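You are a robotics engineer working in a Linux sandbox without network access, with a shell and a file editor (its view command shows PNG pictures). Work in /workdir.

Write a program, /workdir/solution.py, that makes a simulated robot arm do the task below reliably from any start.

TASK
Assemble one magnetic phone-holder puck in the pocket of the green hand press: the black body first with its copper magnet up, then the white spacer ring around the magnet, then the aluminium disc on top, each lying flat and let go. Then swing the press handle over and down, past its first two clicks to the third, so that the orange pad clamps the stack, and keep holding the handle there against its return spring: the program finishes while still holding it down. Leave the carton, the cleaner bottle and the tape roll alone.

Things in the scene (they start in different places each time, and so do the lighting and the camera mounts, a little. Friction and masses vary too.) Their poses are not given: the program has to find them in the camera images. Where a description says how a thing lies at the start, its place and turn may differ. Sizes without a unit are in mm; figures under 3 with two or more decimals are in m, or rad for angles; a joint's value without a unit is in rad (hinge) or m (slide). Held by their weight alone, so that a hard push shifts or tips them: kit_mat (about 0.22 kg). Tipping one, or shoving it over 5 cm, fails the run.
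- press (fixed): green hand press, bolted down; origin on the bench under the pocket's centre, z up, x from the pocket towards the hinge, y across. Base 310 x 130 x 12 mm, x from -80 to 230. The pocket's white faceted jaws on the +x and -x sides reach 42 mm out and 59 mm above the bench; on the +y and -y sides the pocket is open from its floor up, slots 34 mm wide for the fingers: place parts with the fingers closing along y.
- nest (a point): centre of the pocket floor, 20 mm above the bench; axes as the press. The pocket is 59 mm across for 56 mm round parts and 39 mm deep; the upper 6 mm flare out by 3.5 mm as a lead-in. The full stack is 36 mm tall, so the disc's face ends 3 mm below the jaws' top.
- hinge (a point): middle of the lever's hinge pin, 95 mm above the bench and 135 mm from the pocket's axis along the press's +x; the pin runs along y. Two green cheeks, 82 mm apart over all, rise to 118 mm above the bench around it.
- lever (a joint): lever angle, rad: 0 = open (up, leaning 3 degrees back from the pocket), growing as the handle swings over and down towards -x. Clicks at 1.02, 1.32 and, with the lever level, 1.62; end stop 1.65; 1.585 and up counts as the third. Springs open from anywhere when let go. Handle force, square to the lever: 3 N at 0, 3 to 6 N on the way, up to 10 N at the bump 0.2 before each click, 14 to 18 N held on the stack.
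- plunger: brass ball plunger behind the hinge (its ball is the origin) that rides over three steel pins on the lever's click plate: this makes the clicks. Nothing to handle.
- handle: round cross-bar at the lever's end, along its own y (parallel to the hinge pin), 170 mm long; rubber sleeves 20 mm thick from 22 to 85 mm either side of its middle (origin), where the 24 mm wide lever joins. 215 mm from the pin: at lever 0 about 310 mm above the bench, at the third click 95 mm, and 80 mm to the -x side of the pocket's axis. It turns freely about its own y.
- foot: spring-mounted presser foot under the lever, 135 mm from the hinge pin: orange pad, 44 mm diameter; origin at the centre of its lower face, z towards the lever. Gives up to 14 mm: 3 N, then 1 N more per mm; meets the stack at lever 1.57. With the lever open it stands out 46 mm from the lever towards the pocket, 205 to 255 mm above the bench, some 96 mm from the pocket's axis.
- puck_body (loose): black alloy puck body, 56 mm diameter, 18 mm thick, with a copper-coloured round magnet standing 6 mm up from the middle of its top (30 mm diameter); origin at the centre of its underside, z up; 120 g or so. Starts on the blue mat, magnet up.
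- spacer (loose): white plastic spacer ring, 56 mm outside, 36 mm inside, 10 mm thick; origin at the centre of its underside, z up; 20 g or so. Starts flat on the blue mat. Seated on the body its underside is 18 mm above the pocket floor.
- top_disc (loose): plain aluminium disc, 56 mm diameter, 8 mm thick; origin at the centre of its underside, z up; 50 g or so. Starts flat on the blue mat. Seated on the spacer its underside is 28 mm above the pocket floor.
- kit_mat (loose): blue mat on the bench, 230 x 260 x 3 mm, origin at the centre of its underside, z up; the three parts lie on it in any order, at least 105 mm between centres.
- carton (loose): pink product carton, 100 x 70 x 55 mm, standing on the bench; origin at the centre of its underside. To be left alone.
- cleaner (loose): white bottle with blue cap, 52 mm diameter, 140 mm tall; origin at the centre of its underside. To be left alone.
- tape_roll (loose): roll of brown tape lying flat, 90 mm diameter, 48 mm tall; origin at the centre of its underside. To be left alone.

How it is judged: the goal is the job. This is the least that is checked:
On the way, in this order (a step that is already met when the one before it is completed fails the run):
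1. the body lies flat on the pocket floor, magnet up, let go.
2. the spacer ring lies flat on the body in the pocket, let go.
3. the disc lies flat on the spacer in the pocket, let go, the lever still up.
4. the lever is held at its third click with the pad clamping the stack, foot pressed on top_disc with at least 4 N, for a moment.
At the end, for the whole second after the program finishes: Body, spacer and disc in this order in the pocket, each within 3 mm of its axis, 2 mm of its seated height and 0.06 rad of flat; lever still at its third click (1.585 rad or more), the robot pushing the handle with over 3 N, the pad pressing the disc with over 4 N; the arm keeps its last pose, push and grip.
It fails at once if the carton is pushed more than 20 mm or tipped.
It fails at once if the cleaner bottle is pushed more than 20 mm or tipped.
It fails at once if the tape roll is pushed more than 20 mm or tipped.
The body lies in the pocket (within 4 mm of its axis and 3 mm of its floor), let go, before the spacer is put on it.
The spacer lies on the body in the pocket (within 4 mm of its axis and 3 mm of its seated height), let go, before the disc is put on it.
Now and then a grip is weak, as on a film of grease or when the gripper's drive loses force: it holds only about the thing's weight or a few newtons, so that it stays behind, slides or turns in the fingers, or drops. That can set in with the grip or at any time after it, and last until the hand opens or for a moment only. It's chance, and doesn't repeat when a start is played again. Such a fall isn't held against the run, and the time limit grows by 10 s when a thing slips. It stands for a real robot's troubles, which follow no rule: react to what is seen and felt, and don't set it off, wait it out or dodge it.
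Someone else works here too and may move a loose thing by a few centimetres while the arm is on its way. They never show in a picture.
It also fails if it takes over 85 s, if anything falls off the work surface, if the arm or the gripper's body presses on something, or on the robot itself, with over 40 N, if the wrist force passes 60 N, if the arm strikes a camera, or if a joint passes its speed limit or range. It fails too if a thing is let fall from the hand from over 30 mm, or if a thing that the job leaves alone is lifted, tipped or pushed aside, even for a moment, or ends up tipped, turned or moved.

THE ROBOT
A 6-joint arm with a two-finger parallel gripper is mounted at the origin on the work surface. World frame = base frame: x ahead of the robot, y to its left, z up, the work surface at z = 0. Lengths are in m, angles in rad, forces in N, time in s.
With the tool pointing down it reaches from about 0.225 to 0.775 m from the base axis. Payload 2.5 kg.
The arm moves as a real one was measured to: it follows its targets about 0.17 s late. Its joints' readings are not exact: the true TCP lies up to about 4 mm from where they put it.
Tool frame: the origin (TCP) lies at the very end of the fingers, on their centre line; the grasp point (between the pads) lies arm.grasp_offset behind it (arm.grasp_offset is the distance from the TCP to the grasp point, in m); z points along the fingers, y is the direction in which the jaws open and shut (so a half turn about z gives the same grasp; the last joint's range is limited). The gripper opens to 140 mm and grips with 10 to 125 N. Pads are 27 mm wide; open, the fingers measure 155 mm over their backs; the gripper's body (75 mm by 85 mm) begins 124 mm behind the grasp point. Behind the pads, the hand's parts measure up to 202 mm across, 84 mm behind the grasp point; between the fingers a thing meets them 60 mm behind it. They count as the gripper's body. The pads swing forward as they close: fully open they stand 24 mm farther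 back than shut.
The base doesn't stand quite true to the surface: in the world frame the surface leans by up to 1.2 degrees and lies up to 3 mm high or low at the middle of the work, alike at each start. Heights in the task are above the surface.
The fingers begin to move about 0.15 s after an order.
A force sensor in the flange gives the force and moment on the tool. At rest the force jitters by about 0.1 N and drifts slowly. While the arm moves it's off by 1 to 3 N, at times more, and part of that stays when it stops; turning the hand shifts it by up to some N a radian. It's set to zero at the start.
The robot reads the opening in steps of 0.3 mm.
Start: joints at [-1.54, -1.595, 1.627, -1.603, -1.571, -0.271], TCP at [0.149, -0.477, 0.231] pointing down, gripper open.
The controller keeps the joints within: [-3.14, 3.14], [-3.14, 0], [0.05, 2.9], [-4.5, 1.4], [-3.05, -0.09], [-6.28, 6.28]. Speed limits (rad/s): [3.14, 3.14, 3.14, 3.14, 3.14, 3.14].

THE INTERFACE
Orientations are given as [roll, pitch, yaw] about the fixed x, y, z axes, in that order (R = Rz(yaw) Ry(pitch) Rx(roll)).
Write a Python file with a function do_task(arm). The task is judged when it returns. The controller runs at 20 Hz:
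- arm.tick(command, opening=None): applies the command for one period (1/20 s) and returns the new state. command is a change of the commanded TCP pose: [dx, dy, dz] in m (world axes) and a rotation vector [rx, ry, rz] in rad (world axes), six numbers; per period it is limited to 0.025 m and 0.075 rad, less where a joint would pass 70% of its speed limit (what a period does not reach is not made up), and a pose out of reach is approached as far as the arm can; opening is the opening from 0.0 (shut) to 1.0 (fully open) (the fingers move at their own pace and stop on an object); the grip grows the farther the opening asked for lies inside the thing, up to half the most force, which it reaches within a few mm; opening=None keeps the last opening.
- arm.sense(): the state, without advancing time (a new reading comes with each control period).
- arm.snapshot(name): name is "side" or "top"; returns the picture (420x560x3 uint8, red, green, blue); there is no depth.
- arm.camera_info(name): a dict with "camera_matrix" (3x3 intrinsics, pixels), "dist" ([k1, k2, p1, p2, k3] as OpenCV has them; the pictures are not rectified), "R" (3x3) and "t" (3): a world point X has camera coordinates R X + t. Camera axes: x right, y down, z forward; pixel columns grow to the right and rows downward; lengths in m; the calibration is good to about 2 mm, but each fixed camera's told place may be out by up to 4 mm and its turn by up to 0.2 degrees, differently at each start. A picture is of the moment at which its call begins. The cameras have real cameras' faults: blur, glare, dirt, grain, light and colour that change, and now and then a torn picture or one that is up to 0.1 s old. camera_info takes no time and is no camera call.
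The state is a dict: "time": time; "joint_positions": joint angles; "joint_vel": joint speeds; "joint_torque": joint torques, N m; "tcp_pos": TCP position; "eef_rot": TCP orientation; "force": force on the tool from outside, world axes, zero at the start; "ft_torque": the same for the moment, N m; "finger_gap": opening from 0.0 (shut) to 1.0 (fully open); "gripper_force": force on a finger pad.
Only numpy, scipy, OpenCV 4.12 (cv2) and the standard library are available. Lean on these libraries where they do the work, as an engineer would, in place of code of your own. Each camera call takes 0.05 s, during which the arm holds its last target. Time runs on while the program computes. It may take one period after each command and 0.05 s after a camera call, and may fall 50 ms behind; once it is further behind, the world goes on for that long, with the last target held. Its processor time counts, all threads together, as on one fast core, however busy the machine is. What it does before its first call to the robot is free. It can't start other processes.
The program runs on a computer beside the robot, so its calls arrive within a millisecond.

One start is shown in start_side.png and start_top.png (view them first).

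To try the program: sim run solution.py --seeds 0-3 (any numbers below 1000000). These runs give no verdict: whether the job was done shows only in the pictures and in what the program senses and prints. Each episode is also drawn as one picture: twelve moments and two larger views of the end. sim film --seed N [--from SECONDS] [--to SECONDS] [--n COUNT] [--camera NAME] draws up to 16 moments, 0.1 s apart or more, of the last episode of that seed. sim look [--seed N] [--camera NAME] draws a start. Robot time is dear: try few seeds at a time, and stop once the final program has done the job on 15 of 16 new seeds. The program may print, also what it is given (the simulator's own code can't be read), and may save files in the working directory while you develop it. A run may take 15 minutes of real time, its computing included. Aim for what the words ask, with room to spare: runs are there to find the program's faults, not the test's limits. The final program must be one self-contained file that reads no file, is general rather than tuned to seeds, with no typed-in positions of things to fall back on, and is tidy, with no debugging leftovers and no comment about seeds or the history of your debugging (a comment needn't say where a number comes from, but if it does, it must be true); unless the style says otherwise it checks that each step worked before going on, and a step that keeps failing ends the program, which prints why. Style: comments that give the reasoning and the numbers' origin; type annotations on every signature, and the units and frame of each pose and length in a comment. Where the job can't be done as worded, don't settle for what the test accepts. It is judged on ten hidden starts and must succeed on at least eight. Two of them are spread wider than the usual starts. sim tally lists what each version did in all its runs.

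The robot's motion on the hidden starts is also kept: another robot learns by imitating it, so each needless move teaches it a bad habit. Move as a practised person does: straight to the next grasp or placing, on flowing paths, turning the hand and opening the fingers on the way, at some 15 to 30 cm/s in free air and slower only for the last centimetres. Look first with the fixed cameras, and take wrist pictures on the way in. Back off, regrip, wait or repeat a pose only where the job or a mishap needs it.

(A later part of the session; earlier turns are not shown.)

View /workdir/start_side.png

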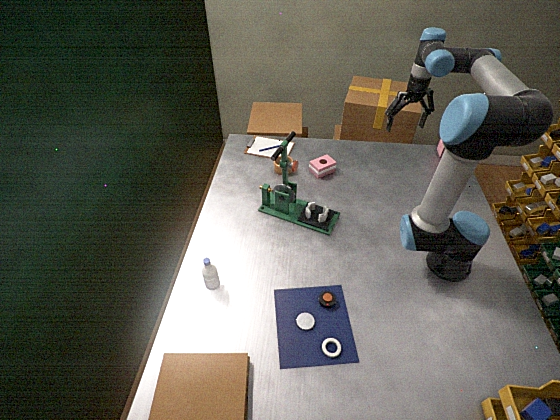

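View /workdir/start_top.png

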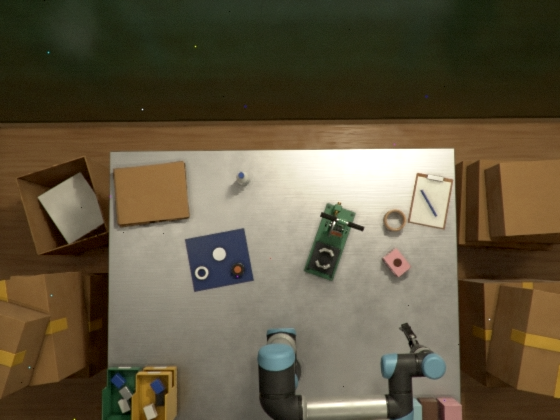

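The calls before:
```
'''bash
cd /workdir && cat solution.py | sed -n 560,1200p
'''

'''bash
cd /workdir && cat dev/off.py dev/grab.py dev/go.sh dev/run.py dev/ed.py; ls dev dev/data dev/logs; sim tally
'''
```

```text
        return 2 * float(np.sqrt(self.terms(point) @ self.spread @ self.terms(point)))

    def learn(self, point: Array, error: float) -> None:
        """Take in a point (m, world) that was felt to lie on the bench, give or take error (m)."""
        terms = self.terms(point)
        gain = self.spread @ terms / (terms @ self.spread @ terms + error ** 2)
        self.plane = self.plane + gain * (point[2] - self.height(point))
        self.spread = self.spread - np.outer(gain, terms @ self.spread)

    def lean(self) -> Array:
        """The rotation that takes the world's z to the bench's normal."""
        return Rotation.from_rotvec([self.plane[2], -self.plane[1], 0.0]).as_matrix()


# -------------------------------------------------------------------------------------- motion

class Hand:
    """Moves the arm. Poses are those of the TCP in the world frame (m, rad)."""

    def __init__(self, arm: Any) -> None:
        self.arm = arm
        self.state = arm.sense()
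        self.target = self.tcp  # as commanded; the arm follows 0.17 s later
        self.attitude = Rotation.from_euler("xyz", self.state["eef_rot"])
        self.velocity = np.zeros(3)  # m/s, of the target, so that one glide can flow into the next
        self.opening = FULL_GAP  # m, as commanded
        self.wrenches = [np.zeros(6)]

    @property
    def tcp(self) -> Array:
        """Where the TCP is (m, world)."""
        return np.array(self.state["tcp_pos"])

    @property
    def gap(self) -> float:
        """The gap between the pads (m). A firm grip reads 4 to 5 mm under the thing's width."""
        return self.state["finger_gap"] * FULL_GAP

    @property
    def grip(self) -> float:
        """The force on a pad (N)."""
        return self.state["gripper_force"]

    def wrench(self, count: int = 1) -> Array:
        """Force (N) and moment (N m), world axes, averaged over count periods.

        Its zero shifts by many N as the hand turns, so only differences at one attitude are used.
        """
        return np.mean(self.wrenches[-count:], axis=0)

    def step(self, target: Array, attitude: Optional[Rotation] = None) -> None:
        """One period towards a pose, just within the controller's limits so that none of it is lost."""
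        move = target - self.target
        move *= min(1.0, 0.024 / (np.linalg.norm(move) + 1e-12))
        twist = np.zeros(3) if attitude is None else (attitude * self.attitude.inv()).as_rotvec()
        twist *= min(1.0, 0.072 / (np.linalg.norm(twist) + 1e-12))
        self.state = self.arm.tick([*move, *twist], self.opening / FULL_GAP)
        self.target, self.velocity = self.target + move, np.zeros(3)
        self.attitude = Rotation.from_rotvec(twist) * self.attitude
        self.wrenches.append(np.r_[self.state["force"], self.state["ft_torque"]])

    def hold(self, periods: int) -> None:
        """Let the arm catch up with its target."""
        for _ in range(periods):
            self.step(self.target)

    def close(self, opening: float, target: Array) -> None:
        """Close towards an opening (m) while going to a target (m), until the pads meet something."""
        self.opening, wide = opening, self.gap
        for _ in range(20):
            before = self.gap
            self.step(target)
            # The pads also feel a push on their tips, so their force counts only once they have moved.
            if self.gap < wide - 0.01 and (self.grip > 10 or before - self.gap < 0.0005):
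                return
        raise Failure("the fingers do not close")

    def release(self, opening: float) -> None:
        """Stop pushing and open to an opening (m), until the pads stand clear."""
        self.opening, clear, here = opening, min(self.gap + 0.010, opening - 0.002), self.tcp
        for _ in range(20):
            self.step(here)
            if self.gap > clear:
                return
        raise Failure("the fingers do not open")

    def feel_down(self, aim: Array, lowest: float, speed: float) -> bool:
        """Go down at speed (m/s) over aim (m) until something is touched, or to world z lowest (m)."""
        rest = self.wrench(2)
        while self.tcp[2] > lowest:
            self.step(level(aim, max(self.target[2] - speed * PERIOD, lowest - 0.005)))
            if (self.wrench() - rest)[2] > TOUCH:
                return True
        return False

    def plan(self, corners: Sequence[Array], twist: float, turning: tuple[float, float],
             end_speed: float) -> tuple[Array, Array, Array]:
        """Times (s), points (m) and the share of the twist (rad) made, along a path that rounds corners."""
        speed = float(np.linalg.norm(self.velocity))
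        lead = [self.target + 0.2 * self.velocity] if speed > 0.03 else []
        control = np.array([self.target, *lead, *corners])
        degree = min(2, len(control) - 1)
        knots = np.r_[[0.0] * degree, np.linspace(0, 1, len(control) - degree + 1), [1.0] * degree]
        path = BSpline(knots, control, degree)(np.linspace(0, 1, 240))
        legs = np.linalg.norm(np.diff(path, axis=0), axis=1) + 1e-9
        run = np.r_[0.0, np.cumsum(legs)]
        turned = (1 - np.cos(np.pi * np.clip((run / run[-1] - turning[0]) / (turning[1] - turning[0]), 0, 1))) / 2
        # As fast as these allow: 0.9 m/s2 in bends, 1.2 rad/s of twist, 0.7 m/s2 up, 0.45 m/s2 down.
        bend = np.linalg.norm(np.gradient(np.gradient(path, run, axis=0), run, axis=0), axis=1)
        pace = np.minimum(np.sqrt(0.9 / (bend + 1e-9)), 1.2 / (twist * abs(np.gradient(turned, run)) + 1e-9))
        pace = np.clip(pace, 0.01, CRUISE)
        pace[0], pace[-1] = speed, end_speed
        squared = np.minimum.accumulate(pace ** 2 - 2 * 0.7 * run) + 2 * 0.7 * run
        squared = np.minimum.accumulate((squared + 2 * 0.45 * run)[::-1])[::-1] - 2 * 0.45 * run
        pace = np.sqrt(np.maximum(squared, 1e-12))
        return np.r_[0.0, np.cumsum(2 * legs / (pace[1:] + pace[:-1]))], path, turned

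    def glide(self, corners: Sequence[Array], attitude: Rotation, end_speed: float = 0.0, *,
              turning: tuple[float, float] = (0.0, 0.85), stop: Optional[Callable[[], bool]] = None,
              look: Optional[Callable[[], bool]] = None, look_time: float = 0.0,
              trim: Optional[Callable[[], Array]] = None) -> bool:
        """Move through free air, rounding corners (m) and ending on the last at end_speed (m/s).

        The hand turns to attitude between the two shares of the path in turning. stop is asked every
        period; look, which takes one picture, every third in the last look_time (s). If either says
        True the glide is broken off and False returned. trim gives a small shift (m) to ease in.
        """
        first, twist = self.attitude, (attitude * self.attitude.inv()).as_rotvec()
        times, path, turned = self.plan(corners, float(np.linalg.norm(twist)), turning, end_speed)

        def point(moment: float) -> Array:
            return np.array([np.interp(moment, times, axis) for axis in path.T])

        clock, since_look, shift, start = 0.0, 1, np.zeros(3), len(self.wrenches)
        while clock < times[-1]:
            looking = look is not None and since_look >= 2 and times[-1] - clock < look_time
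            # A picture holds the target for one period: the steps before and after it make that up.
            clock += PERIOD * (1.5 if looking or since_look == 0 else 1.0)
            since_look = 0 if looking else since_look + 1
            if trim is not None:
                shift += 0.35 * (trim() - shift)
            self.step(point(clock) + shift, Rotation.from_rotvec(twist * np.interp(clock, times, turned)) * first)
            self.velocity = (point(clock) - point(clock - 0.01)) / 0.01
            # Free motion changes the reading by up to 6 N; at the start a contact may still be letting go.
            jolt = (self.wrenches[-1] - self.wrenches[-4])[:3] if len(self.wrenches) > start + 8 else np.zeros(3)
            if np.linalg.norm(jolt) > 12:
                away = self.tcp + 0.008 * jolt / np.linalg.norm(jolt)
                for _ in range(6):
                    self.step(away)
                raise Bump
            if (stop is not None and stop()) or (looking and look()):
                return False
        return True


# ----------------------------------------------------------------------------------------- job

class Outcome(Enum):
    """How taking a part to its seat ended."""
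    SEATED = "it was felt on its seat, at the right height"
    UNSURE = "it is deep enough, but has moved in the fingers"
    STUCK = "something is in the way"
    LOST = "it has slipped from the grip"


class Job:
    """The assembly. Poses are in the world frame (m, rad) unless said otherwise."""

    def __init__(self, arm: Any) -> None:
        self.scene, self.hand, self.bench = Scene(arm), Hand(arm), Bench()
        self.grasp_offset = arm.grasp_offset
        self.pocket_felt: Optional[Array] = None  # the pocket's axis, once a part has gone in

    def pocket(self) -> Array:
        """The press frame's origin, as well as it is known by now."""
        axis = self.scene.pocket + self.scene.offset if self.pocket_felt is None else self.pocket_felt
        return level(axis, self.bench.height(axis))

    def to_press(self, points: Array) -> Array:
        """World points (m) in the press frame."""
        return (points - self.pocket()) @ turn(self.scene.yaw)

    def from_press(self, point: Sequence[float]) -> Array:
        """A point of the press frame (m) in the world."""
        return turn(self.scene.yaw) @ point + self.pocket()

    def route(self, over: Array) -> list[Array]:
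        """Corners (m) from where the hand is to over (m), up in the air, clear of the parts and the press."""
        here = self.hand.target
        x, y, z = self.to_press(here)
        if np.hypot(x, y) < 0.07 and z < JAW_TOP + 0.01:  # straight up until the tips clear the jaws
            corners = [here + 0.01 * UP, level(here, 0.115)]
        elif z < 0.04:  # up from between the parts, of which the tallest reaches 27 mm
            corners = [here + 0.07 * UP]
        else:
            corners = []
        line = np.linspace((corners or [here])[-1], over, 40)[3:-3]
        vias = []  # (how far along the line, the corner)
        # Near the 0.225 m inner reach the base joint would have to race.
        inmost = int(np.argmin(np.hypot(line[:, 0], line[:, 1])))
        if across(line[inmost]) < 0.27:
            vias.append((inmost, level(line[inmost] * 0.31 / across(line[inmost]), line[inmost, 2])))
        # The lever and its handle rise from x = 0.096 on, 0.085 either side; the hand is 0.2 across.
        x, y, z = self.to_press(line).T
        closest = int(np.argmax(x * (abs(y) < 0.19)))
        if x[closest] > 0.035 and abs(y[closest]) < 0.19:
            vias.append((closest, self.from_press([0.0, y[closest], z[closest]])))
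        return [*corners, *(via for _, via in sorted(vias, key=itemgetter(0))), over]

    def sight_wrist(self) -> bool:
        """Sight the wrist once. It never breaks a glide off."""
        self.scene.sight_wrist(self.scene.top.shoot(), self.hand.tcp)
        return False

    def approach(self, part: Part) -> Array:
        """Bring the open fingers down around the part, following it if it is moved.

        Ends just above the ground, still sinking, and returns the point (m) to go on down over.
        """
        hand, scene = self.hand, self.scene
        loose = scene.parts[scene.parts.index(part):]  # A neighbour may get moved under a finger, too.
        hand.opening = PART_OPEN

        def look() -> bool:
            # Once the hand is over the part it hides it; and only then is it slow enough sideways
            # that a late picture does not misplace the wrist.
            if across(hand.tcp - scene.offset - part.place) < 0.008:
                return self.sight_wrist()
            picture = scene.watcher.shoot()
            if not any(scene.follow(other, picture) for other in loose):
                return False
            print("A part seems to have been moved: aiming anew.")
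            picture = scene.watcher.shoot()  # A torn picture can feign a move; a second one undoes that.
            for other in loose:
                scene.follow(other, picture)
            return True

        def trim() -> Array:
            return scene.offset - offset

        arrived = False
        while not arrived:
            offset = scene.offset
            aim, yaw, ground = scene.plan_grasp(part)
            # The slow part begins this far (m) above the ground, more where a part may lie askew.
            margin = self.bench.doubt(aim) + (0.001 if ground == MAT_TOP else 0.015)
            low = level(aim + offset, self.bench.height(aim) + ground - TIP_RETREAT + margin)
            over = level(low, max(low[2] + 0.04, 0.095))  # 36 mm above the jaws, which it may cross
            arrived = hand.glide([*self.route(over), low + 0.025 * UP, low], pointing_down(yaw), FEEL_SPEED,
                                 look=look, look_time=3.0, trim=trim)
        self.sight_wrist()
        return aim + scene.offset

    def pick(self, part: Part) -> bool:
        """Grip the part with the TCP level with its underside; False if it was not where it was seen.

        The thin parts leave no room for the arm's height error, so the fingertips feel for the
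        ground. The hand then rises as the closing pads swing forward, which leaves them 2 mm clear.
        """
        hand = self.hand
        aim = self.approach(part)
        expected = self.bench.height(aim) + part.place[2] - TIP_RETREAT
        # In the pocket the tips go no lower than the part itself, or they would grip the one beneath.
        slack = 0.0 if self.scene.at_pocket(part) else self.bench.doubt(aim) + 0.008
        touched = hand.feel_down(aim, expected - slack, FEEL_SPEED)
        grasp = level(aim, hand.tcp[2] + TIP_RETREAT)
        hand.close(PART_SHUT, grasp)
        if self.slipped():
            return False
        plausible = abs(grasp[2] - TIP_RETREAT - expected) < self.bench.doubt(aim) + 0.002
        if touched and plausible and part.place[2] == MAT_TOP:
            self.bench.learn(grasp - MAT_TOP * UP, 0.0003)
        return True

    def slipped(self) -> bool:
        """Whether the pads have closed farther than a part held across its middle lets them."""
        return self.hand.gap < PART_SHUT + 0.0015

    def empty(self) -> bool:
        """Whether the part is out of the fingers altogether."""
        return self.slipped() and self.hand.grip < 2

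    def carry(self) -> bool:
        """Carry the part low, in one arc, to just above the jaws; False if it slips on the way."""
        hand, first = self.hand, self.pocket_felt is None
        pocket = self.pocket()
        entry = pocket + (JAW_TOP + 0.002 + self.bench.doubt(pocket)) * UP  # where the slow part begins
        if across(entry - hand.target) < 0.04:  # It was taken from the jaws.
            corners = [level(hand.target, entry[2] + 0.02), entry + 0.015 * UP, entry]
        else:
            corners = [*self.route(entry + 0.04 * UP), entry + 0.012 * UP, entry]

        def trim() -> Array:
            return self.pocket() - pocket

        # After the first part the pocket's place is known by feel, and the camera is not needed.
        return hand.glide(corners, pointing_down(self.scene.yaw), FEEL_SPEED, stop=self.slipped,
                          look=self.sight_wrist if first else None, look_time=0.5, trim=trim)

    def lower(self, part: Part, start: Array, rest: Array) -> Outcome:
        """Lower the held part over start (m) until it stops, giving way to the lead-in.

        rest is the wrench (N, N m) with the part hanging free.
        """
        hand, floor, doubt = self.hand, self.bench.height(start), self.bench.doubt(start)
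        aim, free_aim = start.copy(), start.copy()
        pressed_at: list[float] = []  # heights (m above the bench) since the present contact began
        for _ in range(120):
            load = hand.wrench() - rest
            height = hand.tcp[2] - floor
            to_go = height - part.seat
            pressed_at = [*pressed_at, height] if load[2] > TOUCH else []
            # Pressed on the lead-in it still creeps down, by some 0.1 mm a period.
            stalled = len(pressed_at) > 5 and pressed_at[-6] - height < 0.00015
            seated = bool(pressed_at) and abs(to_go) < doubt + 0.001 and hand.grip > FIRM
            if self.slipped():
                return Outcome.LOST
            # In a weak grip it slides up the pads unfelt, or has sagged and so stops early.
            if seated or to_go < -doubt - 0.0015 or (stalled and to_go < part.leeway):
                # If it had to give way, it now grazes the wall, and the axis lies up to 0.8 mm farther on.
                yielded = free_aim - start
                self.pocket_felt = free_aim + yielded - shorten(yielded, 0.0008)
                if seated:
                    self.bench.learn(hand.tcp - part.seat * UP, 0.001)  # The part may sit a little askew.
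                return Outcome.SEATED if seated else Outcome.UNSURE
            if stalled:
                break
            # The moment shows a side force far more quietly than the force reading does. The arm
            # yields about 0.2 mm per N; a quarter of that each period is stable despite the lag.
            aim += 5e-5 * shorten(np.array([-load[4], load[3], 0.0]) / SENSOR_HEIGHT, 0.7)
            if pressed_at:
                z = hand.tcp[2] - 0.0008  # leans on it with about 10 N
            else:
                free_aim = aim.copy()
                # Slow through the 6 mm lead-in, quicker in the bore, and easing off towards the seat.
                ahead = max(hand.target[2] - floor - part.seat - doubt, 0.0)
                limit = FEEL_SPEED if height > JAW_TOP - 0.006 else BORE_SPEED
                z = hand.target[2] - PERIOD * min(limit, SEAT_SPEED + 5 * ahead)
            hand.step(level(aim, z))
        return Outcome.STUCK

    def seat(self, part: Part) -> Outcome:
        """Put the held part on its seat. If it catches on something flat, try again a little aside."""
        hand, pocket, rest = self.hand, self.pocket(), self.hand.wrench(2)
        outcome = self.lower(part, pocket, rest)
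        # Six tries 5 mm out cover errors up to 8 mm; those along x first, where the slots are tight.
        # In the bore there is only 1.5 mm of room, and only the magnet to catch on.
        for angle in np.radians([0, 180, 60, 240, 120, 300]):
            if outcome is not Outcome.STUCK:
                break
            caught = hand.tcp
            aside = 0.005 if caught[2] - pocket[2] > JAW_TOP - 0.008 else 0.0015
            start = level(pocket + turn(self.scene.yaw + angle) @ [aside, 0.0, 0.0], caught[2] + 0.003)
            for share in (0.0, 0.0, 0.4, 0.8, 1.0, 1.0):  # up first, since it jams if dragged
                hand.step(share * start + (1 - share) * level(caught, start[2]))
            outcome = self.lower(part, start, rest)
        return outcome

    def put_back(self, part: Part) -> None:
        """Set a badly held part down on the mat, to be gripped afresh."""
        hand, part.place = self.hand, part.home
        aim = part.place + self.scene.offset
        ground = level(aim, self.bench.height(aim) + part.place[2])
        if hand.glide([*self.route(ground + 0.09 * UP), ground + 0.04 * UP, ground + 0.02 * UP], hand.attitude,
                      FEEL_SPEED, stop=self.empty):
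            hand.feel_down(aim, ground[2] - 0.002, FEEL_SPEED)

    def confirm(self, part: Part) -> bool:
        """Rise out of the pocket until the side camera sees under the fingers; whether the part is in."""
        hand, scene = self.hand, self.scene
        hand.glide([level(hand.target, 0.15)], hand.attitude)  # It looks down at about 45 degrees.
        return scene.in_pocket(part, scene.side, scene.side.shoot(3))

    def look_for(self, part: Part) -> bool:
        """Find a part that has left the hand; True if it lies in the stack as it should."""
        hand, scene = self.hand, self.scene
        last = hand.tcp - scene.offset  # seen frame
        hand.opening = PART_OPEN
        # It may just have stayed behind on the mat, where the side camera sees it past the hand.
        if across(last - part.place) < 0.08 and part.place[2] == MAT_TOP and scene.watcher is scene.side:
            over = level(part.place + scene.offset, 0.1) - 0.05 * turn(scene.yaw)[:, 1]
            hand.glide(self.route(over), hand.attitude)
            if scene.follow(part, scene.side.shoot(3)) is not None:
                return False
        # Towards the press's -y the arm is out of the way of both cameras.
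        beside = self.to_press(last + scene.offset)[1]
        for y in (beside - 0.2, min(beside, 0.0) - 0.25):
            hand.glide(self.route(self.from_press([-0.04, y, 0.13])), pointing_down(scene.yaw))
            pictures = scene.shoot_both()
            found = scene.find_again(part, pictures, last)
            askew = found and scene.at_pocket(part) and across(part.place - scene.pocket) > 0.005
            if not askew and scene.in_pocket(part, scene.top, pictures[scene.top]):
                return True
            if found:
                part.place[2] = max(part.place[2], part.seat) if self.scene.at_pocket(part) else part.place[2]
                return False
        raise Failure(f"the {part.name} got away and is not to be seen lying the right way up")

    def stack(self, part: Part) -> None:
        """Put the part on the stack and let go of it, fetching it again after a mishap."""
        hand = self.hand
        for _ in range(TRIES):
            try:
                outcome = self.seat(part) if self.pick(part) and self.carry() else Outcome.LOST
            except Bump:
                outcome = Outcome.STUCK
            if outcome is not Outcome.SEATED:
                print(f"The {part.name} was not felt on its seat: {outcome.value}.")
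            if outcome in (Outcome.SEATED, Outcome.UNSURE):
                hand.release(PART_OPEN)
            elif hand.opening == PART_SHUT and not self.empty():
                self.put_back(part)
                hand.release(PART_OPEN)
            if outcome is Outcome.SEATED or (outcome is Outcome.UNSURE and self.confirm(part)) or self.look_for(part):
                part.place = self.scene.pocket + part.seat * UP
                return
        raise Failure(f"the {part.name} did not go into the pocket in {TRIES} tries")


class Lever:
    """Works the handle by the sleeve on the press's -y side. Poses in the world frame (m, rad)."""

    def __init__(self, job: Job) -> None:
        self.hand = job.hand
        self.axes = job.bench.lean() @ turn(job.scene.yaw)  # of the press frame
        # The hinge is reckoned from the jaws' top, since that is what was seen and felt.
        self.hinge = job.pocket() + JAW_TOP * UP + self.axes @ (HINGE - [0.0, SLEEVE_MIDDLE, JAW_TOP])
        # The fingers close along x and keep one attitude, as the handle turns freely. For a far
        # press they point outwards, which keeps the wrist within reach at the handle's height.
        tilt = np.clip((across(self.hinge) - 0.62) / 0.25, 0.0, 0.5)
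        self.attitude = Rotation.from_rotvec(-tilt * self.axes[:, 1]) * pointing_down(job.scene.yaw + np.pi / 2)
        self.reach = self.attitude.apply([0.0, 0.0, job.grasp_offset])  # from the handle to the TCP
        self.angle = 0.0  # rad, of the lever, as commanded
        self.give = np.zeros(2)  # m yielded along the lever and along the handle
        self.rest = np.zeros(6)  # the wrench (N, N m) with nothing held
        self.efforts: list[tuple[float, float]] = []  # lever angle (rad), push square to the lever (N)

    def pose(self) -> Array:
        """The TCP (m, world) for the commanded angle."""
        arm = (LEVER_LENGTH + self.give[0]) * spoke(self.angle) + [0.0, self.give[1], 0.0]
        return self.hinge + self.axes @ arm + self.reach

    def approach(self) -> None:
        """From the pocket up past the presser foot, turning on the way, and down around the sleeve."""
        hand = self.hand
        self.angle = 0.01  # 2 mm forward: the closing pads should draw the lever on, not into its stop.
        grip, back = self.pose(), -self.reach / np.linalg.norm(self.reach)

        def narrow() -> bool:
            if hand.tcp[2] > 0.08:  # clear of the stack
                hand.opening = HANDLE_OPEN
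            return False

        # The foot reaches 255 mm up and the handle 320 mm: rise beside the one, arc over the other.
        here = hand.target
        hand.glide([level(here, max(here[2], 0.06) + 0.02), level(here, 0.31), grip + 0.085 * back, grip + 0.03 * back,
                    grip], self.attitude, turning=(0.12, 0.85), stop=narrow)

    def grasp(self) -> None:
        """Close on the sleeve, 20 mm thick."""
        hand = self.hand
        self.angle, self.give, self.efforts = 0.01, np.zeros(2), []
        hand.close(HANDLE_SHUT, self.pose())
        self.rest = np.mean(hand.wrenches[-6:-2], axis=0)  # while the pads were still on their way
        if not 0.013 < hand.gap < 0.026:
            raise Failure("the handle is not between the fingers")

    def step(self) -> float:
        """One period towards the commanded angle, yielding to side forces; the push on the handle (N)."""
        hand = self.hand
        hand.step(self.pose())
        x, _, z = (hand.tcp - self.reach - self.hinge) @ self.axes
        angle = np.arctan2(-x, z) + LEVER_LEAN
        force = (hand.wrench() - self.rest)[:3] @ self.axes
        # The arc is a few mm out, which would cost tens of N: yield 0.025 mm per N and period.
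        self.give += 2.5e-5 * shorten(np.array([force @ spoke(angle), force[1]]), 2.0)
        self.efforts.append((angle, -force @ spoke(angle + np.pi / 2)))
        return self.efforts[-1][1]

    def swing(self, end: float, top_rate: float, stop: Optional[Callable[[float], bool]] = None) -> bool:
        """Swing to an angle (rad) at up to top_rate (rad/s); False if stop, given the push (N), ends it."""
        rate = 0.0
        while self.angle != end:
            left = abs(end - self.angle)
            # Speed up by 2.5 rad/s2, slow by 1.2 rad/s2, and go the last 0.02 rad at 0.1 rad/s.
            rate = min(rate + 2.5 * PERIOD, top_rate, np.sqrt(0.1 ** 2 + 2 * 1.2 * max(0.0, left - 0.02)))
            self.angle = end if left < rate * PERIOD else self.angle + np.sign(end - self.angle) * rate * PERIOD
            push = self.step()
            if stop is not None and stop(push):
                return False
        return True

    def settle(self) -> float:
        """The push (N) once the arm has caught up."""
        return float(np.mean([self.step() for _ in range(7)][-3:]))

    def clamp(self) -> bool:
        """Swing down to the third click; True if the stack is felt under the pad and the grip is sound."""
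        hand = self.hand

        def weak_or_hard(push: float) -> bool:
            return (hand.grip < FIRM and len(self.efforts) > 3) or push > 24  # The stack takes 18 N at most.

        # 0.9 rad/s is 19 cm/s at the handle. Under the load the arm stays about 0.01 rad short.
        self.swing(THIRD_CLICK + 0.012, 0.9, weak_or_hard)
        if hand.grip < FIRM:
            return False
        if self.efforts[-1][1] > 24:  # the end stop if it is where that should be, else an obstacle
            self.angle = self.efforts[-1][0] - (END_STOP - THIRD_CLICK)
            if self.angle < THIRD_CLICK - 0.04:
                return False
        push = self.settle()
        # The foot's spring adds about 6 N between meeting the stack (1.57) and the click, and without
        # it the handle never takes more than 10 N.
        before = np.median([effort for angle, effort in self.efforts if 1.48 < angle < 1.57])
        if push > max(before + 3, 11.0):
            return hand.grip > FIRM
        # Not felt, so the handle may have slid up the pads: find the end stop and ease off from there.
        if self.swing(self.angle + 0.12, 0.08, weak_or_hard) or hand.grip < FIRM:
            return False
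        self.angle = self.efforts[-1][0] - (END_STOP - THIRD_CLICK) / 2
        return self.settle() > 11.0 and hand.grip > FIRM

    def press(self) -> None:
        """Clamp the stack and keep holding. After a slip, take the lever back up and grip afresh."""
        self.approach()
        for _ in range(TRIES):
            self.grasp()
            if self.clamp():
                return
            print("The stack was not felt under the pad: taking the handle back up.")
            self.swing(0.01, 0.9)
            self.settle()
            self.hand.release(HANDLE_OPEN)
            self.hand.hold(3)
        raise Failure(f"the lever could not be held at its third click in {TRIES} tries")


def do_task(arm: Any) -> None:
    """Assemble the puck and hold the press shut, or say why not."""
    try:
        job = Job(arm)
        for part in job.scene.parts:
            job.stack(part)
        Lever(job).press()
        print("Done: the stack is clamped and the handle held at its third click.")
    except Failure as reason:
        print(f"Stopped: {reason}.")
    except Bump:
        print("Stopped: the hand ran into something.")
```

```text
import sys;sys.path[:0]=['/workdir/dev','/workdir']
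import pickle,time,numpy as np,cv2
import solution as S
np.set_printoptions(precision=4,suppress=True,linewidth=170)
class Still:
    def __init__(s,k): s.d=pickle.load(open(f'/workdir/dev/data/s{k}.pkl','rb'));s.i=0;s.grasp_offset=.0188
    def camera_info(s,n): return s.d['info'][n]
    def snapshot(s,n): s.i+=1;return s.d['img'][n][s.i%3]
    def sense(s): return s.d['state']
if __name__=='__main__':
    for k in range(20):
        t=time.process_time();sc=S.Scene(Still(k))
        print(k,round(time.process_time()-t,2),sc.pocket[:2],round(sc.yaw,3),((sc.handle-sc.pocket)@S.turn(sc.yaw))[:2],*[p.place[:2] for p in sc.parts],sc.side.shift[:2])
import numpy as np, pickle, time, os
def do_task(arm):
    d={'info':{n:arm.camera_info(n) for n in('top','side')},'state':arm.sense(),'go':arm.grasp_offset}
    d['img']={n:[arm.snapshot(n) for _ in range(3)] for n in ('top','side')}
    k=time.time_ns()
    pickle.dump(d,open(f'/workdir/dev/data/t{k}.pkl','wb'))
    print(k)
#!/bin/bash
# usage: go.sh program seeds tag
cd /workdir; sim run $1 --seeds $2 > /tmp/out.txt 2>&1
python3 - $3 <<'P'
import re,os,sys
t=open('/tmp/out.txt').read()
for b in re.split(r'(?m)^(?=seed \d+)',t):
    s=re.match(r'seed (\d+)',b);k=re.search(r'LOG (\d+)',b)
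    if s and k: os.rename(f'/workdir/dev/logs/t{k[1]}.pkl',f'/workdir/dev/logs/{sys.argv[1]}{s[1]}.pkl')
P
grep -v 'LOG ' /tmp/out.txt
import sys;sys.path[:0]=['/workdir/dev','/workdir']
import solution
from rec import Rec
def do_task(arm):
    arm=Rec(arm)
    try: solution.do_task(arm)
    finally: arm.save()
class Ed:
    def __init__(s): s.s=open('/workdir/solution.py').read()
    def rep(s,a,b):
        assert s.s.count(a)==1,(s.s.count(a),a)
        s.s=s.s.replace(a,b)
    def between(s,a,b,new):
        assert s.s.count(a)==1,(s.s.count(a),a)
        i=s.s.index(a);j=s.s.index(b,i);s.s=s.s[:i]+new+s.s[j:]
    def save(s): open('/workdir/solution.py','w').write(s.s)
dev:
capcal.py
clear.py
data
ed.py
ex1.py
faults.txt
go.sh
grab.py
inj.py
ins.py
logs
looks
off.py
pl.py
rec.py
run.py
v0.py
v1.py
v2.py

dev/data:
s0.pkl
s1.pkl
s10.pkl
s104.pkl
s11.pkl
s12.pkl
s13.pkl
s14.pkl
s15.pkl
s16.pkl
s17.pkl
s18.pkl
s19.pkl
s2.pkl
s3.pkl
s4.pkl
s5.pkl
s6.pkl
s7.pkl
s8.pkl
s9.pkl

dev/logs:
a0.pkl
a1.pkl
a3.pkl
a4.pkl
a5.pkl
a6.pkl
a7.pkl
a8.pkl
b11.pkl
b13.pkl
b14.pkl
b16.pkl
b3.pkl
b9.pkl
ex2.pkl
i10.pkl
i12.pkl
i13.pkl
i15.pkl
version 1, dev/grab.py: 1 runs, on seeds 0; peak wrist force 0 N, highest fall 0 mm, largest shift of a thing to be left alone 0 mm
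version 2, dev/grab.py: 20 runs, on seeds 1-19,104; peak wrist force 0 N, highest fall 0 mm, largest shift of a thing to be left alone 0 mm
version 3, dev/ex1.py: 1 runs, on seeds 2; peak wrist force 15 N, highest fall 0 mm, largest shift of a thing to be left alone 0 mm
version 4, dev/run.py: 16 runs, on seeds 0-1,3-9,11,13-14,16; peak wrist force 62 N, highest fall 0 mm, largest shift of a thing to be left alone 2 mm
version 5, dev/inj.py: 5 runs, on seeds 10,12-13,15; peak wrist force 67 N, highest fall 70 mm, largest shift of a thing to be left alone 2 mm
version 6, solution.py: 6 runs, on seeds 100-105; peak wrist force 30 N, highest fall 0 mm, largest shift of a thing to be left alone 2 mm
The program as it stands hasn't run.
```

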